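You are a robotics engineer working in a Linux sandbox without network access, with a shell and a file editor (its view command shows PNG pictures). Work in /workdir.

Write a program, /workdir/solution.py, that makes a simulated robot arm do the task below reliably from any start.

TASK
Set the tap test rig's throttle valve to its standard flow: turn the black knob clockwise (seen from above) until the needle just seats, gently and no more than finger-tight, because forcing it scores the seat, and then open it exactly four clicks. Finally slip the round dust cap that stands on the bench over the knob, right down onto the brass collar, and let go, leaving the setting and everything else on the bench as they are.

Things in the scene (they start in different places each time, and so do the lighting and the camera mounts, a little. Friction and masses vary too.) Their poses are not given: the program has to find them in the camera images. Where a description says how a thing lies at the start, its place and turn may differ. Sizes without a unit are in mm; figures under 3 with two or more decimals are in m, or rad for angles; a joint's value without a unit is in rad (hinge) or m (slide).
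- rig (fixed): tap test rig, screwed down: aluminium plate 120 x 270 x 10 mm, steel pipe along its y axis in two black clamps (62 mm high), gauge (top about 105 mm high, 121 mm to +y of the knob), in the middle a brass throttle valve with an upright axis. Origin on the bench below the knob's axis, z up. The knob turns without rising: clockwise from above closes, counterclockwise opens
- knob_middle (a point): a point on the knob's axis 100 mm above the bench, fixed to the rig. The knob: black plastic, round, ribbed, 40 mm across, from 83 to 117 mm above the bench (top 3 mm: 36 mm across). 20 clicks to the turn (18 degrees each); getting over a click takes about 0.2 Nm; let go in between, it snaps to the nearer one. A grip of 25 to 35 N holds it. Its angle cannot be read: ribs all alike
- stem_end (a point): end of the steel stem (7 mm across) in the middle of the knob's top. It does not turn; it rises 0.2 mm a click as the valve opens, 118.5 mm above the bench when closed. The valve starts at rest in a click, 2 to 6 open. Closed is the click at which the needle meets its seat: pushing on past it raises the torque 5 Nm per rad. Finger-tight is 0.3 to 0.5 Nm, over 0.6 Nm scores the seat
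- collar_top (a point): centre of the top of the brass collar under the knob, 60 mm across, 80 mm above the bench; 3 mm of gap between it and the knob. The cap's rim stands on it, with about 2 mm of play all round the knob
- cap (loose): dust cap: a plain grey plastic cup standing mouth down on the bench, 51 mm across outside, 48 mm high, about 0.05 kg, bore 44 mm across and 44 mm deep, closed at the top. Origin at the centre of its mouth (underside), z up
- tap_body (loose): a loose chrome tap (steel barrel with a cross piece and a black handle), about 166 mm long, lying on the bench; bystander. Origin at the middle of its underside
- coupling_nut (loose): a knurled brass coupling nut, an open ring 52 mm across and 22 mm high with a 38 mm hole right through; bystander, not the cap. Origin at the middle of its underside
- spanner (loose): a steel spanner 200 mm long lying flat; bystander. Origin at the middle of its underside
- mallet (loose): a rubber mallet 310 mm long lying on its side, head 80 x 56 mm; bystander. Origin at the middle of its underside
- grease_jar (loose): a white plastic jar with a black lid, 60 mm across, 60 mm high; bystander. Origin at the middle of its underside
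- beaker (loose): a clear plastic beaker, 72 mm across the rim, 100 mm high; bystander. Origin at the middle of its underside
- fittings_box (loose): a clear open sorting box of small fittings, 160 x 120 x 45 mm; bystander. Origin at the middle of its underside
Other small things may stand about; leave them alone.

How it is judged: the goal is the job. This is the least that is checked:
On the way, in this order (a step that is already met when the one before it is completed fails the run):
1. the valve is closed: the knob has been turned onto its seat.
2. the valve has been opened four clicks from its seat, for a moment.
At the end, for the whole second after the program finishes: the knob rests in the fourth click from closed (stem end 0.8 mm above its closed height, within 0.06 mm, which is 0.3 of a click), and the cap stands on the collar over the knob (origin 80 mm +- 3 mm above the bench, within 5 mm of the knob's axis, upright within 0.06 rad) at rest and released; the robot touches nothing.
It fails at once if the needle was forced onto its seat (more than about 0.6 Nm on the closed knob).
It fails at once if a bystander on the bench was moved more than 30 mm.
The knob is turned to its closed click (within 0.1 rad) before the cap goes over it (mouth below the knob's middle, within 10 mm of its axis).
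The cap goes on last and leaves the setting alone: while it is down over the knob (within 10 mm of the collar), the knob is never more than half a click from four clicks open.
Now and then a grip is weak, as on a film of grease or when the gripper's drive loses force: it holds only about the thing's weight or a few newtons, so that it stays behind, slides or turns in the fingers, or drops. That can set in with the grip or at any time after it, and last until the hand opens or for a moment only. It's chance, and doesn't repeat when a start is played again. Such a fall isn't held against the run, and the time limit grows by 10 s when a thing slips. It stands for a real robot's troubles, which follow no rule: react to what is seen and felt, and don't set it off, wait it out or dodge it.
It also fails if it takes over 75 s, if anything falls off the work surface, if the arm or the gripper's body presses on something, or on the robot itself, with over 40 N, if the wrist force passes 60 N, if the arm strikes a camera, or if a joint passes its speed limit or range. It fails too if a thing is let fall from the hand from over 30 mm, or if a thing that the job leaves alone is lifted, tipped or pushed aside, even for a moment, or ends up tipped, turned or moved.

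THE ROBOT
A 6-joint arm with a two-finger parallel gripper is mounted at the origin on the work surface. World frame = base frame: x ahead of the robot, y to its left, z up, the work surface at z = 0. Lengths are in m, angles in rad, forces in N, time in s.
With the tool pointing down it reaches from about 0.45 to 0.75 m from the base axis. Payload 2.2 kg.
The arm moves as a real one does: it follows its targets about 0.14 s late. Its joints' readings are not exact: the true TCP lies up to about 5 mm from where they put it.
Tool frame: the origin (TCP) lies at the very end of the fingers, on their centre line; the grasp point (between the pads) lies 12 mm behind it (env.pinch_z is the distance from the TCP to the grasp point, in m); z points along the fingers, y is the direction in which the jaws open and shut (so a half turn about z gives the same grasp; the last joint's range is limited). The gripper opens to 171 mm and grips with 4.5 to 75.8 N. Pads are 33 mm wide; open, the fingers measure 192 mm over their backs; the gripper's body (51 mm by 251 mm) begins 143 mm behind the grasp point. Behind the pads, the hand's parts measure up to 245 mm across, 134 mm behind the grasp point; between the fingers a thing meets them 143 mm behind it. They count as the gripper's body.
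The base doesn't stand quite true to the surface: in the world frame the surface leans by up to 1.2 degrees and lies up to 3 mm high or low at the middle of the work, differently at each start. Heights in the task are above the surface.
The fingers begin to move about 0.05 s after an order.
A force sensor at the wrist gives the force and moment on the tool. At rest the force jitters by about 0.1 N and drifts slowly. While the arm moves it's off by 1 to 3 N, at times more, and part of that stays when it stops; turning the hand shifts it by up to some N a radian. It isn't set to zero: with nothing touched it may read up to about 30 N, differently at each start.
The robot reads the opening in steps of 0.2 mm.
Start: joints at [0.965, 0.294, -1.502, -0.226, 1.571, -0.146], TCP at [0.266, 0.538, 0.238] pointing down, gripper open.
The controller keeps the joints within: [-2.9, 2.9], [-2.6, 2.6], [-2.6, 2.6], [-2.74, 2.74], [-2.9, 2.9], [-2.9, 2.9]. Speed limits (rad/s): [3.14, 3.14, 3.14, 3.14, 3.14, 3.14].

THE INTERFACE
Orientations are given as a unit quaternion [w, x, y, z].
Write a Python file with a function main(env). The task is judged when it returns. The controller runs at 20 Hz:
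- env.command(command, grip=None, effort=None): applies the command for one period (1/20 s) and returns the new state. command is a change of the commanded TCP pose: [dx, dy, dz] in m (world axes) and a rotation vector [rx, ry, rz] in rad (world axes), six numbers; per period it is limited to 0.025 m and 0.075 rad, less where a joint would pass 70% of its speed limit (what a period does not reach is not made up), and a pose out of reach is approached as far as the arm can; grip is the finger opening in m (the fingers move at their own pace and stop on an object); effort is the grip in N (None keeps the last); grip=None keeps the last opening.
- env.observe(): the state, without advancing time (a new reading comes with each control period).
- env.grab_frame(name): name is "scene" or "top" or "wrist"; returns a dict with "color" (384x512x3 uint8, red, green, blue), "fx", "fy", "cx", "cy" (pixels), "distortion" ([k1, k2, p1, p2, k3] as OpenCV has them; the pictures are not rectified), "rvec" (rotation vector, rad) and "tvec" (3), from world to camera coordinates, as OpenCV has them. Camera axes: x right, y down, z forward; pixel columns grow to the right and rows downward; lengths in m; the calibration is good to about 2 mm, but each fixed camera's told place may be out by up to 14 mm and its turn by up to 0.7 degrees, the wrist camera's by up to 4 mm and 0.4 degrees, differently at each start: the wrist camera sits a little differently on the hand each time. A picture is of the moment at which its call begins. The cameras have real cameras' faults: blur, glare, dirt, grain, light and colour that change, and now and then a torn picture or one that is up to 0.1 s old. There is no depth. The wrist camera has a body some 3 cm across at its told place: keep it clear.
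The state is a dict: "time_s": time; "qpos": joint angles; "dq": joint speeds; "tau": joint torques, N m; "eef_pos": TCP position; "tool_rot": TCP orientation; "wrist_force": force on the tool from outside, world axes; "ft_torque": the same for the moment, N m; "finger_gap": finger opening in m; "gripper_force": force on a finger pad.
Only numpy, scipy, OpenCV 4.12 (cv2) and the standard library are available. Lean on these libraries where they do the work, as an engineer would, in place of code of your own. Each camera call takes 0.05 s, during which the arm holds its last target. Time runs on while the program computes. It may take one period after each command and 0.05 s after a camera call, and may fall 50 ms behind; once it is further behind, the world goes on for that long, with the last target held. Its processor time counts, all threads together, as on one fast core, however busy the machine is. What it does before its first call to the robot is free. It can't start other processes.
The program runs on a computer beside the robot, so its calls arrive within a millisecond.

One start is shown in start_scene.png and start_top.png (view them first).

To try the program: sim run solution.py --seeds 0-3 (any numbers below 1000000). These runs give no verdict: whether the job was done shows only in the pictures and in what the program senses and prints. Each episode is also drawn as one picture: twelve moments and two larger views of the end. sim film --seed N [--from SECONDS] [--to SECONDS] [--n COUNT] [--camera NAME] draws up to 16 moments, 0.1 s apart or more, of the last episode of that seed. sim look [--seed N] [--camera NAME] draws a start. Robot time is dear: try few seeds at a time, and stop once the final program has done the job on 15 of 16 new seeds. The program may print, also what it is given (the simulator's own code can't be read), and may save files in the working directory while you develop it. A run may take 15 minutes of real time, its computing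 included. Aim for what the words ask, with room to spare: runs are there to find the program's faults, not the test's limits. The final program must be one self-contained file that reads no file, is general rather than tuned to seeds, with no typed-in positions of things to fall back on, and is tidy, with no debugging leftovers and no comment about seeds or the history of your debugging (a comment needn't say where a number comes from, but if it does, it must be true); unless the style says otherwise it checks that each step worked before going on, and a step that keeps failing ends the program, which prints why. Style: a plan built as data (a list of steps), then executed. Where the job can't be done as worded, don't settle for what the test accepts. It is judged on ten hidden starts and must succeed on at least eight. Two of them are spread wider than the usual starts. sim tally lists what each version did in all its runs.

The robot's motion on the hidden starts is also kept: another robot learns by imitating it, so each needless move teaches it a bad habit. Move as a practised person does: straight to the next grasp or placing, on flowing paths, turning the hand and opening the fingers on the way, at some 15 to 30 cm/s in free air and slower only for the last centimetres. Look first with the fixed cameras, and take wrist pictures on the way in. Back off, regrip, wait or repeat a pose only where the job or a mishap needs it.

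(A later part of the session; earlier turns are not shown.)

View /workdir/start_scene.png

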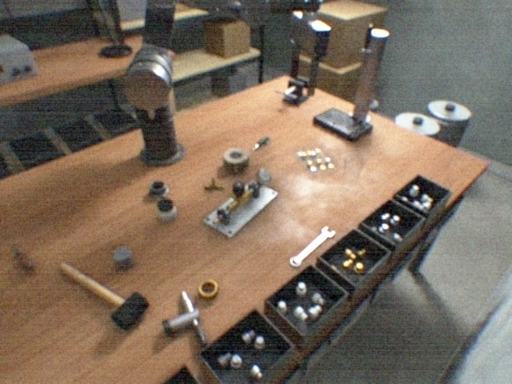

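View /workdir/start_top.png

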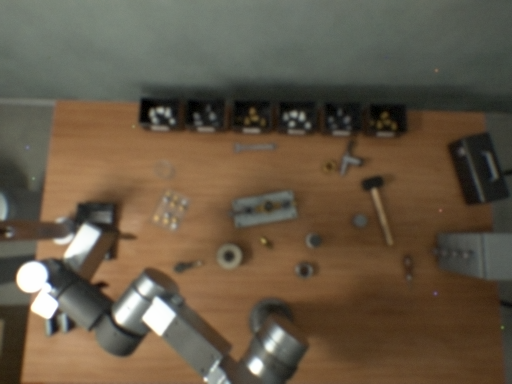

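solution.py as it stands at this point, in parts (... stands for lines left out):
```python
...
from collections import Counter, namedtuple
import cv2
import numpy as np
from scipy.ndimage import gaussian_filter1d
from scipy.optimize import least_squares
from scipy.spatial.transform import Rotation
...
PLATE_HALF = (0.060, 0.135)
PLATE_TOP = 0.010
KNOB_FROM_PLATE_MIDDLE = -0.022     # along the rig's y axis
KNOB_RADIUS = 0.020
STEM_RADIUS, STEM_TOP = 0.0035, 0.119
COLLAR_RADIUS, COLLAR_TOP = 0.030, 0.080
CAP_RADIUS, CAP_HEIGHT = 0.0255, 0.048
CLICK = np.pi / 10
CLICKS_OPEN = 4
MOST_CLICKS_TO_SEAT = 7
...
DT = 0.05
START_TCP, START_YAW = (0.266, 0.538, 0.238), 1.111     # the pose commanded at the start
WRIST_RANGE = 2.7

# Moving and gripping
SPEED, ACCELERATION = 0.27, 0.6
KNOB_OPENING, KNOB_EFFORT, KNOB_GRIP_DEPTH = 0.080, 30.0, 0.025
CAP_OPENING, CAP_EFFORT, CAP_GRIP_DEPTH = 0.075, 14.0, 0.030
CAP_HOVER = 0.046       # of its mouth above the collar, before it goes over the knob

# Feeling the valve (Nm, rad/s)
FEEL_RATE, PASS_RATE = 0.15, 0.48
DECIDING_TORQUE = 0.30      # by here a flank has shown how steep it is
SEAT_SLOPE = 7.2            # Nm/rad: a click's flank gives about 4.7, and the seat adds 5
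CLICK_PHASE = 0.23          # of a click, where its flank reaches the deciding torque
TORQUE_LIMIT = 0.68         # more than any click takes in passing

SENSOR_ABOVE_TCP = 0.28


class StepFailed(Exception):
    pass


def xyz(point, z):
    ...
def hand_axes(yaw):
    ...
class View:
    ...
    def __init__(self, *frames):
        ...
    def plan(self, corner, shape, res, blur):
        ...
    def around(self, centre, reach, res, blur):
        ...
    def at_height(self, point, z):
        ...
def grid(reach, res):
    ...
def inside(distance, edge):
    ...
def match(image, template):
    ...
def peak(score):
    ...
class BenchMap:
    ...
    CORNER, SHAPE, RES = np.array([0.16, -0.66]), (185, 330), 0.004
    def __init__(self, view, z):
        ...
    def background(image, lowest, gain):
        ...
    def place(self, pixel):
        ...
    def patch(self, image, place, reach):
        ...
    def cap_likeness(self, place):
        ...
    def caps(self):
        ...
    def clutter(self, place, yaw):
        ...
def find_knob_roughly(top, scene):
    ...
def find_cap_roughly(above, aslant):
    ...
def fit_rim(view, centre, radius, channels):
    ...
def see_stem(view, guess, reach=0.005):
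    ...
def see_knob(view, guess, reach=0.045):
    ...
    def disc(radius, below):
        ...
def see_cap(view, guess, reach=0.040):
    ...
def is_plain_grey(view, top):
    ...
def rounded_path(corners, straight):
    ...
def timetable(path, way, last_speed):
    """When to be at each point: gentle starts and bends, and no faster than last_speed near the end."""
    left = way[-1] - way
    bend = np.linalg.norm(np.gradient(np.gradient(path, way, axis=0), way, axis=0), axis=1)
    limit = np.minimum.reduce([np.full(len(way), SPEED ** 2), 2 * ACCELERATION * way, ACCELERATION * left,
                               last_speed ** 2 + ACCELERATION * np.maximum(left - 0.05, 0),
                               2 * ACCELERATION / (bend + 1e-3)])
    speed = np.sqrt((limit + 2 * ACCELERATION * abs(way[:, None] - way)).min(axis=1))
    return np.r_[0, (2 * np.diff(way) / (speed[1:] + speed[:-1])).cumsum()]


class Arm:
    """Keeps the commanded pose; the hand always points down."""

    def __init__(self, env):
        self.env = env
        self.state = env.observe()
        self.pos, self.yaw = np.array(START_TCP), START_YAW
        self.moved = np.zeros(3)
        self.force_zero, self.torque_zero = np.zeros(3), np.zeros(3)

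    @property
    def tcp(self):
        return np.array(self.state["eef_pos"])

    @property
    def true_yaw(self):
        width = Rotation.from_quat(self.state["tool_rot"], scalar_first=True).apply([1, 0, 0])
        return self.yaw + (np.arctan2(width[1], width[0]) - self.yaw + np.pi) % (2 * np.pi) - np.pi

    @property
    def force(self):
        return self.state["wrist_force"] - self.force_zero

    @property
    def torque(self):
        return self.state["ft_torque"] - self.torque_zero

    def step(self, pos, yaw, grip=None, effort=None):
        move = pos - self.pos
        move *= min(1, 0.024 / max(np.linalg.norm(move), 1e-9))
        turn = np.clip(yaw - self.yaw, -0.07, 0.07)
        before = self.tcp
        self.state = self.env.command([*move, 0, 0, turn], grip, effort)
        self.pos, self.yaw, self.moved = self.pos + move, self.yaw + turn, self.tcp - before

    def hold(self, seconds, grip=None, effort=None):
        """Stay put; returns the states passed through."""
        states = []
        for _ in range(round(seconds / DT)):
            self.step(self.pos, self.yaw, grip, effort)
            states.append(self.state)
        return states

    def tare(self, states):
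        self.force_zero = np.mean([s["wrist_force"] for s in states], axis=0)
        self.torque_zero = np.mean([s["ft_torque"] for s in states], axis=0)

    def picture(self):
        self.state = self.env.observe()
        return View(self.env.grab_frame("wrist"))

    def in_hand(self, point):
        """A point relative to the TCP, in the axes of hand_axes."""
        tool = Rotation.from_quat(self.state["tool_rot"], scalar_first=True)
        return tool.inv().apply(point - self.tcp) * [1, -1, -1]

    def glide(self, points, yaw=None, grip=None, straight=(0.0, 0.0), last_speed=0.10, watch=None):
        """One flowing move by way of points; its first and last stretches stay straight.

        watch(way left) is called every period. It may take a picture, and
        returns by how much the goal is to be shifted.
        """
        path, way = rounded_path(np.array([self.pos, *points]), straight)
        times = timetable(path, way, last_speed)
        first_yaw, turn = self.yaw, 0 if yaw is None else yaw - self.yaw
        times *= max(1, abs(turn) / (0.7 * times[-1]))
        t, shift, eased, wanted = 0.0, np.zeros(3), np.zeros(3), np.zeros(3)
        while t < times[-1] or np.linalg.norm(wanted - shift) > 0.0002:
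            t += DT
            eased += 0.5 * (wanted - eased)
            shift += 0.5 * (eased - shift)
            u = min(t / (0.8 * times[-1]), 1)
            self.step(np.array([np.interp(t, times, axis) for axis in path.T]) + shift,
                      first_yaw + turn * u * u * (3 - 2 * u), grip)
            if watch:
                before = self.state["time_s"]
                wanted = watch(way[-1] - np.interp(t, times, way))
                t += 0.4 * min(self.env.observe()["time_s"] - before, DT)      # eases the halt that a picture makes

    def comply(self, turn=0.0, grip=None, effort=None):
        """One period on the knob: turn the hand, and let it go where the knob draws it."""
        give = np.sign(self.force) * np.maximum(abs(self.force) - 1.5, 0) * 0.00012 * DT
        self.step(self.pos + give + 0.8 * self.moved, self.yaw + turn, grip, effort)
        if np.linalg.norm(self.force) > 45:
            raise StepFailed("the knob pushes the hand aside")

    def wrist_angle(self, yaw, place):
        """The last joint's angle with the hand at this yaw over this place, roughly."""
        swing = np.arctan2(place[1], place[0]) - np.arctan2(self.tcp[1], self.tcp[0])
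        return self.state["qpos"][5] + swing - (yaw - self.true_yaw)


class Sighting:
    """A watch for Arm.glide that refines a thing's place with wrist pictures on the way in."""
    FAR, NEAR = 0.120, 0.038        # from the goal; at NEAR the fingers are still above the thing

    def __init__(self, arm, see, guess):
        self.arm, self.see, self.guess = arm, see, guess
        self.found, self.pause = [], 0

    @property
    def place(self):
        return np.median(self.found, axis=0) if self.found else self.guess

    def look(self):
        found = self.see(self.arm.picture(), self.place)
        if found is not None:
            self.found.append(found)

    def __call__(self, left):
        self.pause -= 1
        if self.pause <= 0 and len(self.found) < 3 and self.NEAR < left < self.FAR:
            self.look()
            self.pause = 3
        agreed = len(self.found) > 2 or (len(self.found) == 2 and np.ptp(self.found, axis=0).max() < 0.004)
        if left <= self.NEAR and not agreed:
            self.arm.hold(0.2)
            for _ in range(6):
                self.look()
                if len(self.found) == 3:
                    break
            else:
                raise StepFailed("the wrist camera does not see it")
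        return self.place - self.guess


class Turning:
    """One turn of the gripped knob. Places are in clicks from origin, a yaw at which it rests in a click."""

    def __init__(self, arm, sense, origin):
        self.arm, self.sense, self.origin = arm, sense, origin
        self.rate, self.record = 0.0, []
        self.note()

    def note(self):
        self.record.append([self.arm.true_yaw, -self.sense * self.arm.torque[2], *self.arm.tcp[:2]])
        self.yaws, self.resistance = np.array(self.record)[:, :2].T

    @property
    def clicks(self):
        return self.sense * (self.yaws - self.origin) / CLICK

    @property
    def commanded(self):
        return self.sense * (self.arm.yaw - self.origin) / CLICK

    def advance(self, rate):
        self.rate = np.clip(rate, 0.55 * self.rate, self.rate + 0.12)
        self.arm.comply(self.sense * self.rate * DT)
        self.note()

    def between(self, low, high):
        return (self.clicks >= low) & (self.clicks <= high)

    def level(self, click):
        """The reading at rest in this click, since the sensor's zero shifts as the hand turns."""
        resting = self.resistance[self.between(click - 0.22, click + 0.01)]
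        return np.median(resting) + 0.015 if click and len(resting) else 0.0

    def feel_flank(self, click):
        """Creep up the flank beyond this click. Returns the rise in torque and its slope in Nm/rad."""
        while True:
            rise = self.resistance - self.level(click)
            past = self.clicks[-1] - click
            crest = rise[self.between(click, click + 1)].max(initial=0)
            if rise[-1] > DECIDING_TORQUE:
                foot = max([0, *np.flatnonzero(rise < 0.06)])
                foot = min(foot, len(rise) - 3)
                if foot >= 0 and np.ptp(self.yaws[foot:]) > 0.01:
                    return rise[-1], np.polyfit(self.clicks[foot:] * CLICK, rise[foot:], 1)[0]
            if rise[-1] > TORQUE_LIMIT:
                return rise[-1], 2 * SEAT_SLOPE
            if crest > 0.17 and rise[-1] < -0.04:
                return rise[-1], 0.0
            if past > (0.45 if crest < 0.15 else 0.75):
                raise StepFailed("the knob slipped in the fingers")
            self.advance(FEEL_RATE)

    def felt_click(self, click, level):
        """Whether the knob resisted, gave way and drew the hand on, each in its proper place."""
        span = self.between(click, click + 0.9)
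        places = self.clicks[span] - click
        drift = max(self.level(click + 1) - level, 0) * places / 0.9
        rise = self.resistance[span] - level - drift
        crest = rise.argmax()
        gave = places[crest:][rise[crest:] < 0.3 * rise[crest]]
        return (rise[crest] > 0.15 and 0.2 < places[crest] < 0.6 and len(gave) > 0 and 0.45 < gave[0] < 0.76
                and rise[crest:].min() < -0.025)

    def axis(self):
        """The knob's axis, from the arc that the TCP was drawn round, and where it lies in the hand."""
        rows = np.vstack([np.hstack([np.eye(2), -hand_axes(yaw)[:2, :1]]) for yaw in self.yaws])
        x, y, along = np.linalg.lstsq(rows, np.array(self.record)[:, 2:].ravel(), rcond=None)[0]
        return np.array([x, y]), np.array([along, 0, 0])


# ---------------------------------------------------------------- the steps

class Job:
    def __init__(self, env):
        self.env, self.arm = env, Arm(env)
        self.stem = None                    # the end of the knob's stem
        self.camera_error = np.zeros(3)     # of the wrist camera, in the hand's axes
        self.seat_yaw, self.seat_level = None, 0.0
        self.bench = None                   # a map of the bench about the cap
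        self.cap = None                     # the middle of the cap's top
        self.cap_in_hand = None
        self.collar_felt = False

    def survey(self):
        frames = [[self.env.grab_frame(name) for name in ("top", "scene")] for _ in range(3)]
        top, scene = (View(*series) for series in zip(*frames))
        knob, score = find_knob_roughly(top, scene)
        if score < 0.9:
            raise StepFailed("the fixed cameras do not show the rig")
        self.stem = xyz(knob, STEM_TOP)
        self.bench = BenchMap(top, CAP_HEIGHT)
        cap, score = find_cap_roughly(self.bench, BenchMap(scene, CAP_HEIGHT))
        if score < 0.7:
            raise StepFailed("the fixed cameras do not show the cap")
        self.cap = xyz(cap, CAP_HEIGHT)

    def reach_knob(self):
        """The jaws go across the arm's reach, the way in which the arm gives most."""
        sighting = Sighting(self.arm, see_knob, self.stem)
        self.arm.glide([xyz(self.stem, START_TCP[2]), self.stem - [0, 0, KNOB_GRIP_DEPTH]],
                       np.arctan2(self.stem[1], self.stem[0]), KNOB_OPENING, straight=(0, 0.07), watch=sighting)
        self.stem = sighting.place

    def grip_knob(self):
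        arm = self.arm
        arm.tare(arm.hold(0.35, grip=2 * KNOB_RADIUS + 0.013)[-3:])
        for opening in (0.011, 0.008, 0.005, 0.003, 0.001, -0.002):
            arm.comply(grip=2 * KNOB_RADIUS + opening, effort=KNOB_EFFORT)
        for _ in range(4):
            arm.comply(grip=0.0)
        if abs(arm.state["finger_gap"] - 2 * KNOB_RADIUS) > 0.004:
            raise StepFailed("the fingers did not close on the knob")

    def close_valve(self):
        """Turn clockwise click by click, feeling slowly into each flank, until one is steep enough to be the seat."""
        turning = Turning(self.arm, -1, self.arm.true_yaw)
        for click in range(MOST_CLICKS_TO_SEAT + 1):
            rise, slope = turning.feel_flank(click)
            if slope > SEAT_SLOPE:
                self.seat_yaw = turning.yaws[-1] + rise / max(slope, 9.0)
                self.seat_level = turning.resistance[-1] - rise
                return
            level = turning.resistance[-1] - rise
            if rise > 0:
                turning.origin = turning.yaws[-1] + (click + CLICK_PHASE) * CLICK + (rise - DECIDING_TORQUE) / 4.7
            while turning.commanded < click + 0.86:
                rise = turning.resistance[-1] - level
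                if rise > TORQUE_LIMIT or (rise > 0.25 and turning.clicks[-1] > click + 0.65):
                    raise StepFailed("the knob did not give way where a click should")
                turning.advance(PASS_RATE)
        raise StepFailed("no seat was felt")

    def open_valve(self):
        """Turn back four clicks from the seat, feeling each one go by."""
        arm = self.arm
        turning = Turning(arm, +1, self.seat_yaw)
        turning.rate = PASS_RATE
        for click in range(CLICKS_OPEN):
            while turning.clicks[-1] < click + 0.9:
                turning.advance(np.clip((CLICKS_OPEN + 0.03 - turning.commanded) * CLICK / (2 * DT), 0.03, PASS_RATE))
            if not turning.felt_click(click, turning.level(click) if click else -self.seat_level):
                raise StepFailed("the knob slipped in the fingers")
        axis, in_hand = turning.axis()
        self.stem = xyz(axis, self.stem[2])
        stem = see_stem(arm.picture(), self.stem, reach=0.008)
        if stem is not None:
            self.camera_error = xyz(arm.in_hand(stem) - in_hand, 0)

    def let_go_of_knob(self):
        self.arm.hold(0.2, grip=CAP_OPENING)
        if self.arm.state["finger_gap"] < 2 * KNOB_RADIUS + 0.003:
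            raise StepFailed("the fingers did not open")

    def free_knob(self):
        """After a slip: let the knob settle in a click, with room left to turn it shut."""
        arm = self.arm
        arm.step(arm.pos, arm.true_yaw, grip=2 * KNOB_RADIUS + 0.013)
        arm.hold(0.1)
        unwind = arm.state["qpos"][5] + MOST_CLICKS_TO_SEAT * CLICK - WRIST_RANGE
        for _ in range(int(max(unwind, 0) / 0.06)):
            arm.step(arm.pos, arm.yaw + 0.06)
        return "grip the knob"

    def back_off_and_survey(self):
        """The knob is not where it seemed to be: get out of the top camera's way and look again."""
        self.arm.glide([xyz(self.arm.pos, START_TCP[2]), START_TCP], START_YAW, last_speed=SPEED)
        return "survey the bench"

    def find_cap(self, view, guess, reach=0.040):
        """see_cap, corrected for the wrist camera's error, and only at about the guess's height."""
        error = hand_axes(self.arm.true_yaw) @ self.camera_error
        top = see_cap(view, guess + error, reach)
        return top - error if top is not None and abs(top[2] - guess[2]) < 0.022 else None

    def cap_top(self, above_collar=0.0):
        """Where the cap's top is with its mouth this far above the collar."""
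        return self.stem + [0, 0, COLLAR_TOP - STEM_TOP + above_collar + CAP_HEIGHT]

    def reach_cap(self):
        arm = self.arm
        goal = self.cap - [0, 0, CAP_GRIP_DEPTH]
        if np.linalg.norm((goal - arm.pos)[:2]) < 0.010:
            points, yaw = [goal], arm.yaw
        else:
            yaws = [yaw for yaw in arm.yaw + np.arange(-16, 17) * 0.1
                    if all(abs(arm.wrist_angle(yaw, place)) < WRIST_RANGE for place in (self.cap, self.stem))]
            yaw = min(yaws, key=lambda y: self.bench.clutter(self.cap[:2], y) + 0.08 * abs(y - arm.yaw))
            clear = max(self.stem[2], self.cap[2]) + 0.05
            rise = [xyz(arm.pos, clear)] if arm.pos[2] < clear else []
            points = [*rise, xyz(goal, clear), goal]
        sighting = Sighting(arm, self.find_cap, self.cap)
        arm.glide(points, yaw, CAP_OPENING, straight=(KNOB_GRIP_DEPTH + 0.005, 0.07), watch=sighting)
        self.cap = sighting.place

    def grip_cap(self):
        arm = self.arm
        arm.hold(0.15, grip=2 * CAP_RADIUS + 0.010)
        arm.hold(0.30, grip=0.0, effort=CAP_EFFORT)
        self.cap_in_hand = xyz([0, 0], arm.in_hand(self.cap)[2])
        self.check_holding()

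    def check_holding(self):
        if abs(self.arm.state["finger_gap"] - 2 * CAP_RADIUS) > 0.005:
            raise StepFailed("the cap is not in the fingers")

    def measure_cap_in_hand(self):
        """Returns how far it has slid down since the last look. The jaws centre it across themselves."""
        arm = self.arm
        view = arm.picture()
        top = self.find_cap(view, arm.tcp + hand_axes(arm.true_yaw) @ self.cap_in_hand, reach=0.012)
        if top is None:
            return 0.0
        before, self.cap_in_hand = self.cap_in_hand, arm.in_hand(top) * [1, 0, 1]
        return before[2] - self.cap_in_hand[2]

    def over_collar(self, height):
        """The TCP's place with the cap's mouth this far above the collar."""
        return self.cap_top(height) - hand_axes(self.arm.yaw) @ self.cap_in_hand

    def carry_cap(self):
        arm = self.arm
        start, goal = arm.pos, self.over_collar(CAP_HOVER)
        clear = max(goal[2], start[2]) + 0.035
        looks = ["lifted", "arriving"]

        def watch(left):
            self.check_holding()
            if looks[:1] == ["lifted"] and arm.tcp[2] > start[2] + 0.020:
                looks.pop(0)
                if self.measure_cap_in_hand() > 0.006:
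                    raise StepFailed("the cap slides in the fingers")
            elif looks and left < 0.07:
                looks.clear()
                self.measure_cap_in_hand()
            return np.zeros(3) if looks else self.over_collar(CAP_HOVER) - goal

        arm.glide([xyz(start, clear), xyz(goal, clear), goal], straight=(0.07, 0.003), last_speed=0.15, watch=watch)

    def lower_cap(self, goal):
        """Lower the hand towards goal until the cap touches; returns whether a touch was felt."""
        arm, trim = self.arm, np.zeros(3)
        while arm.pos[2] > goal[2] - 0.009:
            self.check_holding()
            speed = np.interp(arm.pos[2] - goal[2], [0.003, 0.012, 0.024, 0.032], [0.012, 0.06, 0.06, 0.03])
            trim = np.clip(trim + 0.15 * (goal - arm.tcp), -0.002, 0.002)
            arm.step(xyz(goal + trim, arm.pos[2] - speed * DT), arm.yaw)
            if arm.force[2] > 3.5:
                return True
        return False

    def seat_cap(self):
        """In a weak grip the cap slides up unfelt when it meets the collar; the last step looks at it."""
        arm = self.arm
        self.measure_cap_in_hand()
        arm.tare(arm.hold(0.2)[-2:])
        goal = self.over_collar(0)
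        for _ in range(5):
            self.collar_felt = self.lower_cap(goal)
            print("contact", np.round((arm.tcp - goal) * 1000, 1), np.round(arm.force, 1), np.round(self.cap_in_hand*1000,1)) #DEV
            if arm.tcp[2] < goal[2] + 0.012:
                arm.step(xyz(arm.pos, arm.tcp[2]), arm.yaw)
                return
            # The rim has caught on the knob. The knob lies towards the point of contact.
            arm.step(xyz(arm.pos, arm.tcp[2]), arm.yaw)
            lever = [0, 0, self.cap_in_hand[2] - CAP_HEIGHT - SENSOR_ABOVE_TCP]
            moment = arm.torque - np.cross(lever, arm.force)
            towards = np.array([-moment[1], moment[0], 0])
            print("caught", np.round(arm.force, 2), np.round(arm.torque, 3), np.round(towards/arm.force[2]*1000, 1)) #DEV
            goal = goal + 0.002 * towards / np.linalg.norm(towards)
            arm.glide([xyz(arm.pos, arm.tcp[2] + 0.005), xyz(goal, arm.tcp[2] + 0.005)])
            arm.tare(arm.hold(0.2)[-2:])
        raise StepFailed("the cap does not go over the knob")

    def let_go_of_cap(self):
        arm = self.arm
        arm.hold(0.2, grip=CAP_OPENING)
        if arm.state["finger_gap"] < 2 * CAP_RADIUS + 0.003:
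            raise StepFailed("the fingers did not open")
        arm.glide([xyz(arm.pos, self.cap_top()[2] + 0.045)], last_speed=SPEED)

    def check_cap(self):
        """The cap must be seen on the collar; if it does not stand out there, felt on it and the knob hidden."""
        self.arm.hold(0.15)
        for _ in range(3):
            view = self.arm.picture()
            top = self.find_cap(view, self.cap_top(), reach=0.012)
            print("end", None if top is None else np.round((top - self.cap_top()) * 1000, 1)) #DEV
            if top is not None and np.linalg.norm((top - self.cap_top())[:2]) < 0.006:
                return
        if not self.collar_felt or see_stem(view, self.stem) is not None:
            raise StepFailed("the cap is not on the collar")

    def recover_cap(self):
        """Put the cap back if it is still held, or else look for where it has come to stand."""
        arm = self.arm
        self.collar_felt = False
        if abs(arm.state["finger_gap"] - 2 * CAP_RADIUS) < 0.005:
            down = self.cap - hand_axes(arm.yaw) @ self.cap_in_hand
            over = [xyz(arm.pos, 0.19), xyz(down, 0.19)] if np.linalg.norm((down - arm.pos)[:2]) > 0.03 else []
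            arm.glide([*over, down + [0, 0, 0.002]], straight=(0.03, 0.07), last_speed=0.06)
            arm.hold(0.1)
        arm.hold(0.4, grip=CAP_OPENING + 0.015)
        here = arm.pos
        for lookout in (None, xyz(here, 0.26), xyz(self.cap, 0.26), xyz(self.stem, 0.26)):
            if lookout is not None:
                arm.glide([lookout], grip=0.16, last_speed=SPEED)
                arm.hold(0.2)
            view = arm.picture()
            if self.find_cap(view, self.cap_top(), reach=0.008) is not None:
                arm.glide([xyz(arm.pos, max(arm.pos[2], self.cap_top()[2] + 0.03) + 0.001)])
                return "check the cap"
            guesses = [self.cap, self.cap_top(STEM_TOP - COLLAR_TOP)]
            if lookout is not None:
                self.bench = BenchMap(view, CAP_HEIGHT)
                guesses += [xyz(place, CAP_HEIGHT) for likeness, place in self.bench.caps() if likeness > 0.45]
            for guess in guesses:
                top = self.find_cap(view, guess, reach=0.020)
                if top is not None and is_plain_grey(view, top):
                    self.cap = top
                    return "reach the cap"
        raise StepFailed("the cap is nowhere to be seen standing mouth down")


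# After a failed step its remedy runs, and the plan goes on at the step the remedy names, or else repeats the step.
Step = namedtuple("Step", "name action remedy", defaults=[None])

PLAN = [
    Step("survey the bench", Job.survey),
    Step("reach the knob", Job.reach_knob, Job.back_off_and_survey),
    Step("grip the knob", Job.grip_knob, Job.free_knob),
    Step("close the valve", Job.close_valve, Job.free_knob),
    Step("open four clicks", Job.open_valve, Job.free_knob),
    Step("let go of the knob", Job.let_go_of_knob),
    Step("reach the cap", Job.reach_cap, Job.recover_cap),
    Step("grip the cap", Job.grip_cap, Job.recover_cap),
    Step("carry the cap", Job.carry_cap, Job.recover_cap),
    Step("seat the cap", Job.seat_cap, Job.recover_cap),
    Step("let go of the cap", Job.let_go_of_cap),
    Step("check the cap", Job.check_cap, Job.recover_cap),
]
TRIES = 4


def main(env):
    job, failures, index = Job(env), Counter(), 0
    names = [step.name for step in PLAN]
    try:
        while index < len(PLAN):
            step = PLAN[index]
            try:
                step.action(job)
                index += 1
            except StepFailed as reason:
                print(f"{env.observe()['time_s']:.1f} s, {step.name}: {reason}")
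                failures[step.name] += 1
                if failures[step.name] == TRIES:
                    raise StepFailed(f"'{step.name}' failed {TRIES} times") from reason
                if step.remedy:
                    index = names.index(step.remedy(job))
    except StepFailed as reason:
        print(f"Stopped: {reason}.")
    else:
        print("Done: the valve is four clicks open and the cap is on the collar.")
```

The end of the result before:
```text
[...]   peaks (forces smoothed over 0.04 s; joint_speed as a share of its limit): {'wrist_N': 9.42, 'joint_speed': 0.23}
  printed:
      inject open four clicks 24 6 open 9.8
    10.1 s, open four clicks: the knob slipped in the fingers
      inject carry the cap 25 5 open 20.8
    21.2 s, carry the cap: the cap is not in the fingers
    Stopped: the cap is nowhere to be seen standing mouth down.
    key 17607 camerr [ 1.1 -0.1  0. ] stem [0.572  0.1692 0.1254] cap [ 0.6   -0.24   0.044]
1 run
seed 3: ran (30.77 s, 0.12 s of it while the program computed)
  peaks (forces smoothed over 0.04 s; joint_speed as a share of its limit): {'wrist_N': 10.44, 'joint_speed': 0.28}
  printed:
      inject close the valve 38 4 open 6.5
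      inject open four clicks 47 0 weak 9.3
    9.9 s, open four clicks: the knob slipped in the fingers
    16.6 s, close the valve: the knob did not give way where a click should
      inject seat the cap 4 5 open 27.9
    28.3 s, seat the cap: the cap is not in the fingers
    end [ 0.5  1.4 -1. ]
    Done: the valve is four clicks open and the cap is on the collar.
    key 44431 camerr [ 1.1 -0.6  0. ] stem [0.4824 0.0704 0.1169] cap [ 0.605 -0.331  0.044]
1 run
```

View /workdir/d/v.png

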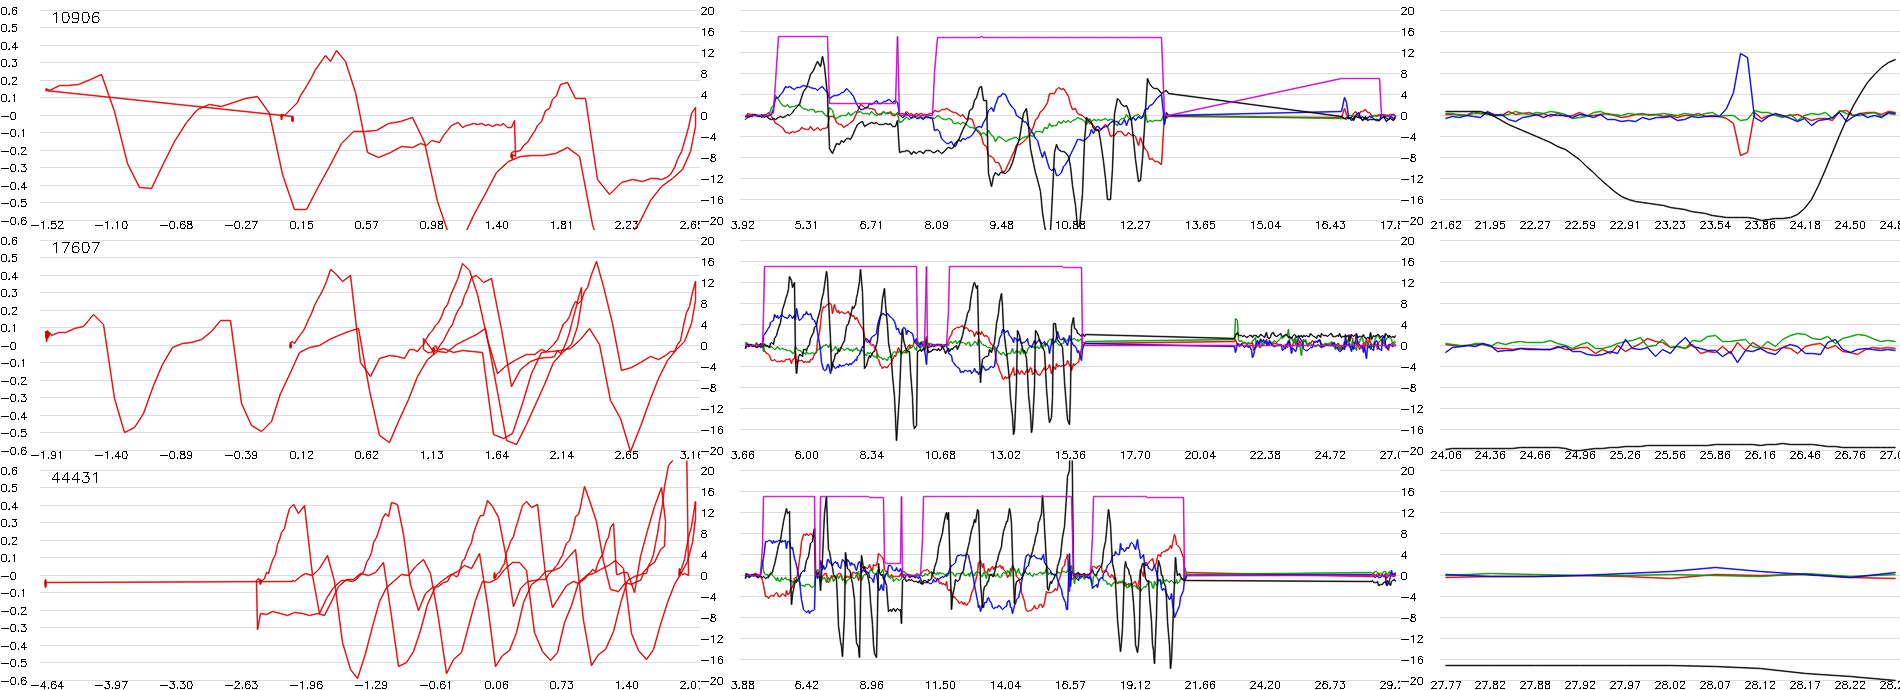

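```bash
cd /workdir; cat > v11.py <<'E'
import glob,pickle,numpy as np,cv2
from scipy.spatial.transform import Rotation as Rot
np.set_printoptions(precision=2,suppress=True,linewidth=200)
fs=sorted(glob.glob('d/run_*.pkl'))
D=pickle.load(open(fs[-1],'rb'))
for l in D['log']:
    if 15.2<l['time_s']<17: print(l['tag'],round(l['time_s'],2),round(np.arctan2(*Rot.from_quat(l['tool_rot'],scalar_first=True).apply([1,0,0])[1::-1])/(np.pi/10),3),round(l['cum'][5]/(np.pi/10),3),l['ft_torque'],l['wrist_force'])
D=pickle.load(open(fs[-2],'rb'))
cv2.imwrite('d/v.png',np.hstack([p[1]['color'][...,::-1] for p in D['pics'] if p[3]=='remedy']))
E
python3 v11.py
```

View /workdir/d/v.png

```text
close the valve 15.22 -0.435 -4.036 [0.98 1.54 0.25] [-1.97 -0.16  3.62]
close the valve 15.28 -0.458 -4.06 [0.96 1.52 0.29] [-1.93 -0.25  3.47]
close the valve 15.32 -0.482 -4.084 [0.96 1.5  0.34] [-1.73 -0.04  3.55]
close the valve 15.38 -0.505 -4.127 [0.96 1.47 0.36] [-1.08  0.15  3.44]
close the valve 15.43 -0.533 -4.189 [0.94 1.45 0.4 ] [-1.17  0.16  3.35]
close the valve 15.47 -0.571 -4.266 [0.97 1.58 0.52] [-1.68 -0.21  3.84]
close the valve 15.53 -0.626 -4.342 [0.95 1.61 0.44] [-1.57  0.23  4.33]
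close the valve 15.57 -0.692 -4.418 [1.01 1.28 0.32] [-0.82 -0.05  2.76]
close the valve 15.62 -0.766 -4.495 [1.03 0.87 0.09] [1.26 0.96 2.13]
close the valve 15.68 -0.843 -4.571 [ 1.11  0.88 -0.07] [1.23 0.54 1.87]
close the valve 15.72 -0.918 -4.648 [ 1.03  0.77 -0.08] [ 1.08 -0.26  1.5 ]
close the valve 15.78 -0.992 -4.69 [ 1.13  0.74 -0.03] [1.11 0.27 1.12]
close the valve 15.82 -1.058 -4.713 [ 1.09  0.58 -0.04] [ 1.18 -0.07  0.39]
close the valve 15.88 -1.11 -4.737 [ 1.13  0.6  -0.02] [ 1.35 -0.09  0.72]
close the valve 15.93 -1.148 -4.761 [ 1.12  0.53 -0.02] [ 1.37 -0.14  0.52]
close the valve 15.97 -1.18 -4.785 [1.13 0.47 0.02] [ 1.94 -0.18  0.5 ]
close the valve 16.02 -1.207 -4.809 [1.15 0.32 0.02] [ 1.5  -0.29  0.24]
close the valve 16.07 -1.233 -4.833 [1.18 0.23 0.07] [ 1.72  0.45 -0.42]
close the valve 16.12 -1.257 -4.857 [ 1.19 -0.03  0.08] [ 3.19  0.14 -1.01]
close the valve 16.18 -1.281 -4.881 [ 1.22 -0.33  0.13] [ 4.46 -0.   -2.11]
close the valve 16.23 -1.304 -4.904 [ 1.24 -0.57  0.19] [ 5.21  0.19 -2.44]
close the valve 16.27 -1.328 -4.928 [ 1.27 -0.81  0.25] [ 5.93  0.36 -3.5 ]
close the valve 16.32 -1.351 -4.952 [ 1.28 -1.04  0.32] [ 6.26  0.4  -4.43]
close the valve 16.38 -1.374 -4.995 [ 1.31 -1.33  0.42] [ 7.38  0.22 -4.97]
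close the valve 16.43 -1.402 -5.057 [ 1.34 -1.59  0.52] [ 7.56  0.27 -6.17]
close the valve 16.48 -1.441 -5.134 [ 1.27 -1.59  0.64] [ 8.29  0.64 -6.18]
close the valve 16.52 -1.493 -5.21 [1.37 0.46 0.68] [1.26 1.11 4.4 ]
close the valve 16.57 -1.55 -5.286 [ 1.23 -0.84  1.1 ] [ 6.04  0.84 -1.9 ]
remedy 16.62 -1.613 -5.086 [ 1.21 -0.25  1.17] [3.69 1.46 1.09]
remedy 16.68 -1.641 -5.086 [0.21 0.05 0.01] [ 3.74 -0.12  0.56]
remedy 16.73 -1.605 -5.086 [-0.1  -0.09  0.02] [ 4.7  -1.91  0.29]
grip the knob 16.77 -1.581 -5.086 [ 0.05 -0.03  0.02] [ 4.49 -0.17 -0.21]
grip the knob 16.82 -1.568 -5.086 [-0.01 -0.07  0.02] [ 4.63 -0.92 -0.32]
grip the knob 16.88 -1.56 -5.086 [ 0.   -0.05  0.03] [ 4.48 -0.31 -0.65]
grip the knob 16.93 -1.555 -5.086 [ 0.02 -0.05  0.01] [4.2  0.07 0.13]
grip the knob 16.98 -1.554 -5.086 [-0.04 -0.06  0.02] [ 4.59 -0.85  0.07]
```

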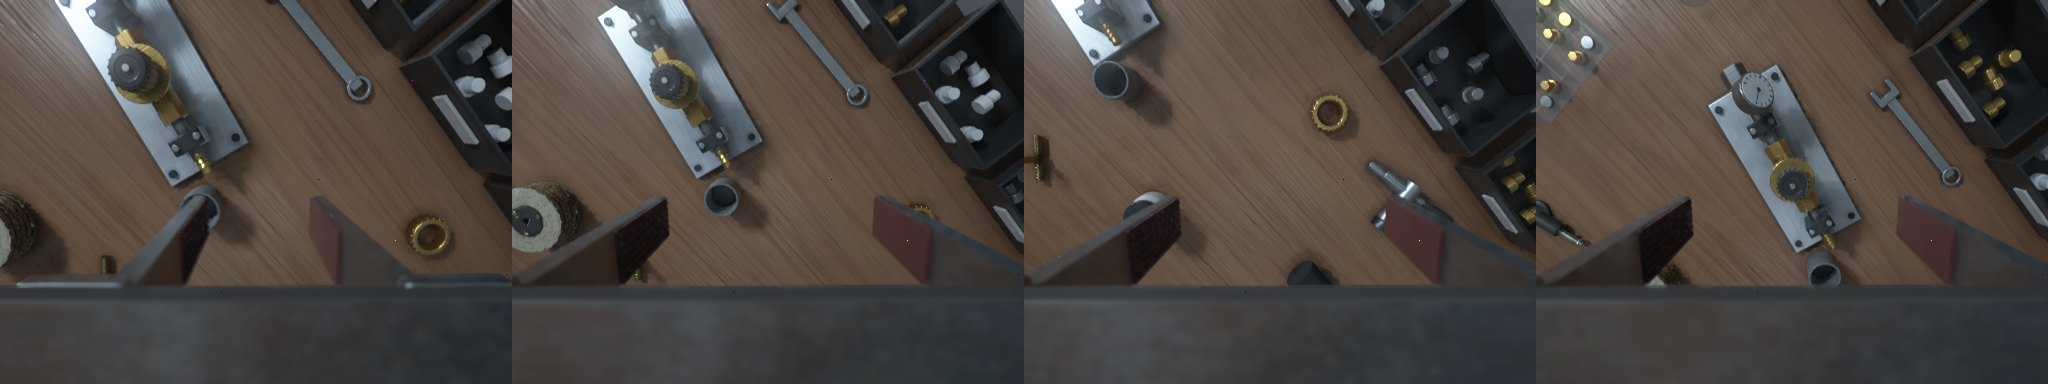

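```bash
cd /workdir; cat > v12.py <<'E'
import glob,pickle,numpy as np,cv2,sys
from scipy.spatial.transform import Rotation as Rot
np.set_printoptions(precision=3,suppress=True,linewidth=200)
CL=np.pi/10
im=np.full((900,1700,3),255,'u1')
X=lambda p:(np.asarray(p)+0.3)*2200; Y=lambda m:750-np.asarray(m)*1000
for p in np.arange(-.3,1,.05): cv2.line(im,(int(X(p)),0),(int(X(p)),900),(220,)*3); cv2.putText(im,'%.2f'%p,(int(X(p)),890),0,.5,(0,0,0))
for m in np.arange(-.1,.8,.1): cv2.line(im,(0,int(Y(m))),(1700,int(Y(m))),(220,)*3); cv2.putText(im,'%.1f'%m,(0,int(Y(m))),0,.5,(0,0,0))
C=[];S=[];PK=[]
for f in sorted(glob.glob('d/run_*.pkl'))[int(sys.argv[1]):]:
    D=pickle.load(open(f,'rb')); L=D['log']; ev=D['ev']+[('',0,len(L))]
    for i,(n,t,a) in enumerate(ev[:-1]):
        if n!='close the valve': continue
        z=np.mean([l['ft_torque'][2] for l in L[ev[i-1][2]+4:ev[i-1][2]+7]])
        log=L[a-1:ev[i+1][2]+2]; g=lambda k:np.array([l[k] for l in log])
        if g('gripper_force')[:-2].min()<20: continue
        yaw=np.unwrap(np.arctan2(*Rot.from_quat(g('tool_rot'),scalar_first=True).apply([1,0,0]).T[1::-1])); ph=(yaw[0]-yaw)/CL; M=g('ft_torque')[:,2]-z
        o=0;K=int(ph.max()+.3)
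        for k in range(K+1):
            p=ph-k-o; b=np.median(M[(p>-.22)&(p<.01)])+.015 if k else 0; r=M-b
            s=np.flatnonzero((p>-.3)&(p<.5)); j=s[r[s]>.3]
            if not len(j): continue
            j=j[0]; at=np.interp(.3,r[j-1:j+1],p[j-1:j+1]); seat=k==K and (ev[i+1][0]!='remedy' or r[s].max()>.65)
            F=[]
            for lo in (.06,.1,.13):
                foot=max(0,*np.flatnonzero(r[:j]<lo)); foot=min(foot+(lo>.06),j-2); F.append(np.polyfit(p[foot:j+1]*CL,r[foot:j+1],1)[0])
            (S if seat else C).append(F+[at if k else np.nan,at if not k else np.nan,r[s].max()])
            P=np.c_[X(p[s]),Y(r[s])].round().astype('i4'); cv2.polylines(im,[P],False,(255,0,0) if seat else (0,140,0) if k else (0,0,255),1,cv2.LINE_AA)
            o+=at-.23
for n,A in(('click',C),('seat',S)): A=np.array(A);print(n,len(A),'slope.06 .1 .13 at at0 peak\n',np.nanpercentile(A,[0,5,50,95,100],axis=0),'\nsd',np.nanstd(A,0))
cv2.imwrite('d/v.png',im)
E
python3 v12.py 4
```

View /workdir/d/v.png

```text
click 54 slope.06 .1 .13 at at0 peak
 [[3.854 3.384 3.384 0.194 0.211 0.364]
 [3.978 4.126 3.92  0.205 0.212 0.409]
 [4.586 4.884 4.946 0.231 0.236 0.44 ]
 [4.982 5.4   5.505 0.248 0.253 0.52 ]
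 [5.164 5.508 5.862 0.28  0.256 0.566]] 
sd [0.309 0.428 0.52  0.016 0.013 0.04 ]
seat 18 slope.06 .1 .13 at at0 peak
 [[ 7.109  8.342  8.047  0.08   0.13   0.353]
 [ 7.452  8.398  8.124  0.081  0.13   0.358]
 [ 8.416  9.522  9.838  0.118  0.13   0.385]
 [ 9.242 10.442 11.124  0.132  0.13   0.543]
 [ 9.369 10.717 11.151  0.135  0.13   1.152]] 
sd [0.605 0.692 0.904 0.018 0.    0.176]
```

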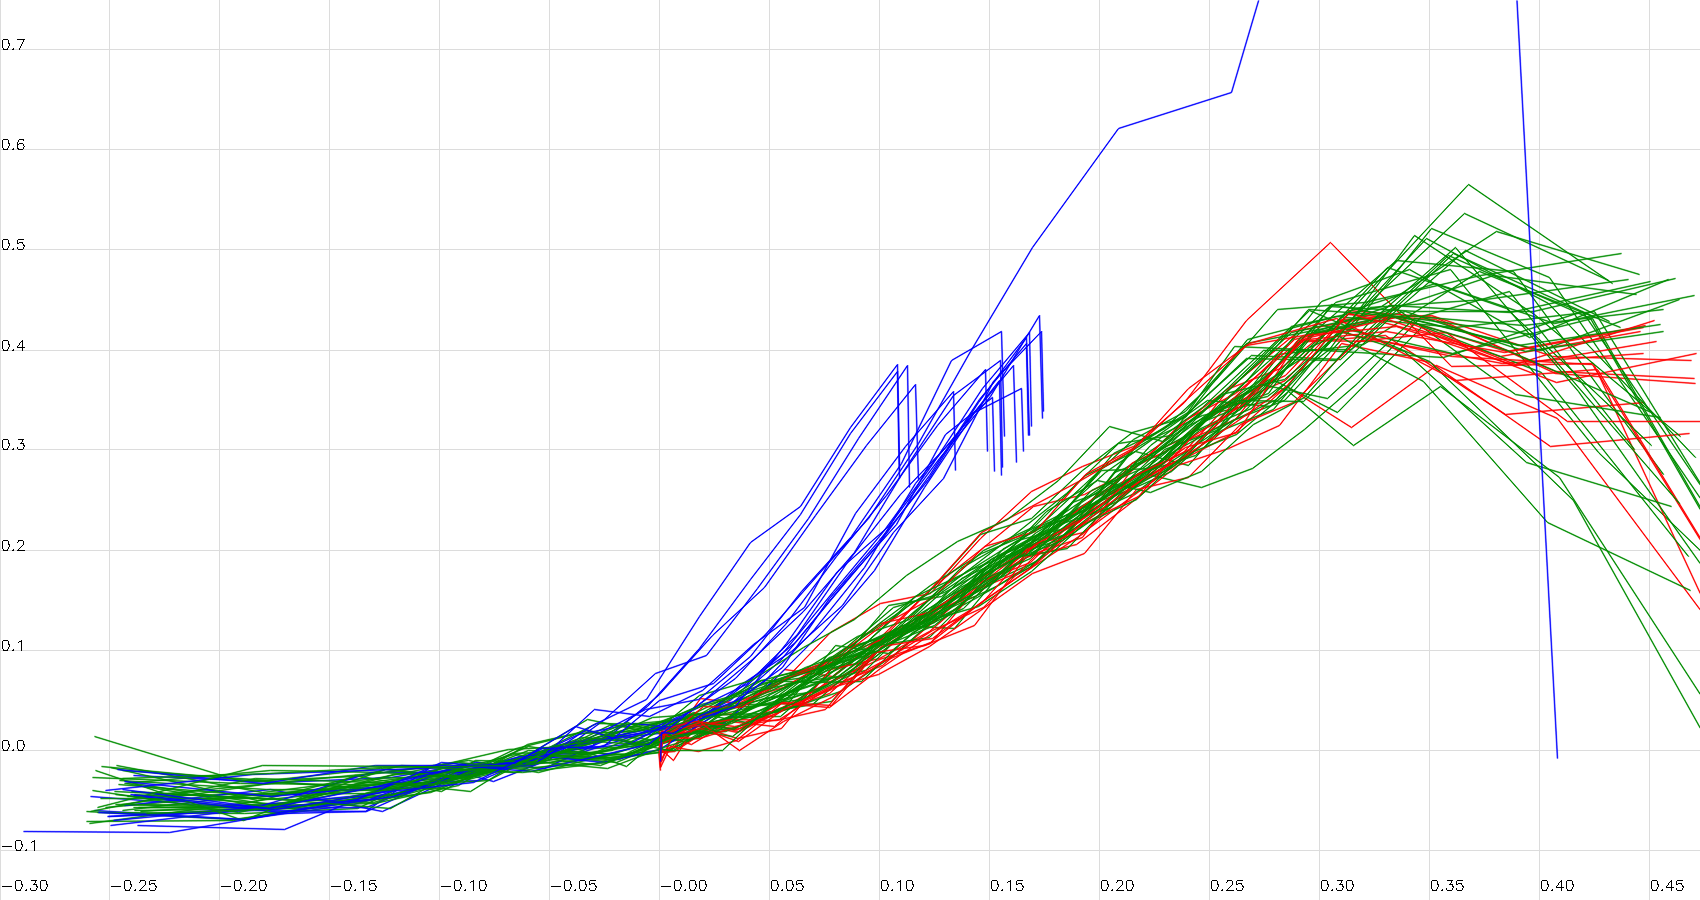

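```bash
cd /workdir; python3 - <<'E'
s=open('solution.py').read()
def between(a,b,new):
    global s
    i=s.index(a); j=s.index(b,i) if b else len(s); s=s[:i]+new+s[j:]
def rep(a,b):
    global s
    assert s.count(a)==1,a; s=s.replace(a,b)
between("DECIDING_TORQUE = ","\nSENSOR_ABOVE",'''DECIDING_TORQUE = 0.30                  # by here a flank has shown how steep it is
DECIDING_PLACE = 0.23                   # of a click, where its flank reaches that torque
CLICK_SLOPE, SEAT_SLOPE = 4.9, 9.5      # Nm/rad; at the seat, the needle adds to the click's flank
PARTING_SLOPE = 6.7
TORQUE_LIMIT = 0.68                     # more than any click takes in passing
''')
between("    def feel_flank","    def felt_click",'''    def steepness(self, rise):
        """Of the flank climbed so far, in Nm/rad. Its last stretch counts too, in case the grip gave lower down."""
        foot = min(max([-1, *np.flatnonzero(rise < 0.1)]) + 1, len(rise) - 3)
        whole, last = (np.polyfit(self.clicks[i:] * CLICK, rise[i:], 1)[0] for i in (foot, -4))
        return max(whole, last - 1.2)

    def feel_flank(self, click):
        """Creep up the flank beyond this click. Returns whether it is the seat, and the rise in torque."""
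        while True:
            rise = self.resistance - self.level(click)
            crest = rise[self.between(click, click + 1)].max(initial=0)
            if rise[-1] > DECIDING_TORQUE and len(rise) > 3:
                slope = self.steepness(rise)
                if abs(slope - PARTING_SLOPE) > 0.8 or rise[-1] > DECIDING_TORQUE + 0.07:
                    return slope > PARTING_SLOPE, rise[-1]
            if crest > 0.17 and rise[-1] < -0.06 and self.clicks[-1] > click + 0.45:
                return False, rise[-1]
            if self.clicks[-1] > click + (0.45 if crest < 0.15 else 0.75):
                raise StepFailed("the knob slipped in the fingers")
            self.advance(FEEL_RATE)

    def pass_click(self, click, rise):
        """From this far up its flank, go briskly over the crest and down to the next click."""
        level = self.resistance[-1] - rise
        if rise > 0:
            place = DECIDING_PLACE + (rise - DECIDING_TORQUE) / (CLICK_SLOPE * CLICK)
            self.origin = self.yaws[-1] - self.sense * (click + place) * CLICK
        while self.commanded < click + 0.86:
            self.advance(PASS_RATE)
            most = np.interp(self.clicks[-1] - click, [DECIDING_PLACE, 0.36, 0.55, 0.68],
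                             [DECIDING_TORQUE + 0.1, TORQUE_LIMIT, TORQUE_LIMIT, 0.25])
            if self.resistance[-1] - level > most:
                raise StepFailed("the knob did not give way where a click should")

''')
between("            rise, slope = turning.feel_flank",'''        raise StepFailed("no seat''','''            seated, rise = turning.feel_flank(click)
            if seated:
                self.seat_yaw = turning.yaws[-1] + rise / SEAT_SLOPE
                self.seat_level = turning.resistance[-1] - rise
                return
            turning.pass_click(click, rise)
''')
rep("0.075, 14.0, 0.030","0.075, 14.0, 0.029")
open('solution.py','w').write(s)
E
cat > reach.py <<'E'
exec(open('solution.py').read().split("def main")[0])
E
python3 - <<'E'
s=open('/workdir/solution.py').read().split("def main")[0]
open('/workdir/reach.py','w').write(s+'''
def main(env):
    a=Arm(env)
    for p in ([.76,.2,.24],[.78,-.2,.19],[.6,-.56,.19],[.38,-.12,.19],[.35,0,.24]):
        a.glide([np.array(p)],0.0,0.075); a.hold(.5); print(p,np.round((a.tcp-a.pos)*1000,1),a.state['qpos'].round(2))
''')
E
sim run reach.py --seeds 3 | grep -v drawn
cat > v13.py <<'E'
import glob,pickle,numpy as np,sys
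from solution import *
np.set_printoptions(precision=2,suppress=True)
for f in sorted(glob.glob('d/run_*.pkl'))[4:]:
    D=pickle.load(open(f,'rb')); J=D['job']; o=[]
    for n,fr,st,tag in D['pics']:
        if tag=='reach the cap':
            v=View(fr);p=see_cap(v,J['cap']); o.append('-' if p is None else int(is_plain_grey(v,p)))
        if tag=='reach the knob':
            p=see_knob(View(fr),J['stem']); o.append('k-' if p is None else 'k%.0f'%((p-J['stem'])[2]*1000))
    print(D['key'],*o)
E
python3 v13.py
```

```text
seed 3: stopped at 11.72 s: the arm or the gripper's body pressed on something with over 40 N (11.72 s)
  peaks (forces smoothed over 0.04 s; joint_speed as a share of its limit): {'wrist_N': 41.78, 'joint_speed': 0.61}
  printed:
    [0.76, 0.2, 0.24] [-3.6 -1.2 -0.9] [ 0.14  1.17 -0.    0.4   1.57  0.15]
    [0.78, -0.2, 0.19] [-4.5 -0.5 -2. ] [-0.36  1.26  0.01  0.31  1.57 -0.36]
    [0.6, -0.56, 0.19] [-13.    7.1  -5. ] [-0.87  1.27  0.    0.29  1.58 -0.87]
1 run
44431 k-4 k-3 k-0 k0 k-0 1 1 1 1
5169 k-0 k-0 k-0 k-1 0 1 1 1
8476 k-5 k-0 k1 k0 1 1 1 1
56524 k-5 k-2 k0 k0 0 1 1 1
44431 k-4 k-3 k0 k-0 k-0 1 1 1 1
10906 k0 k-0 k0 k0 1 1 1 1
17607 k-3 k-3 k-0 k0 1 1 1 1
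111235 k-4 k-5 k-1 k0 k-0 1 1 1 1
37395 k-4 k-3 k0 k0 1 1 1 1
53491 k-2 k-0 k0 k0 1 1 1 1
48518 k-4 k-3 k-0 k1 0 1 1 1
69693 k-1 k-1 k-0 k1 - 1 1 1
274 k-4 k-3 k-0 k0 1 1 1 1
10906 k-0 k0 k0 1 1 1 1 1 1
17607 k-3 k-0 k0 1 1 1
44431 k-3 k-0 k1 1 1 1
```

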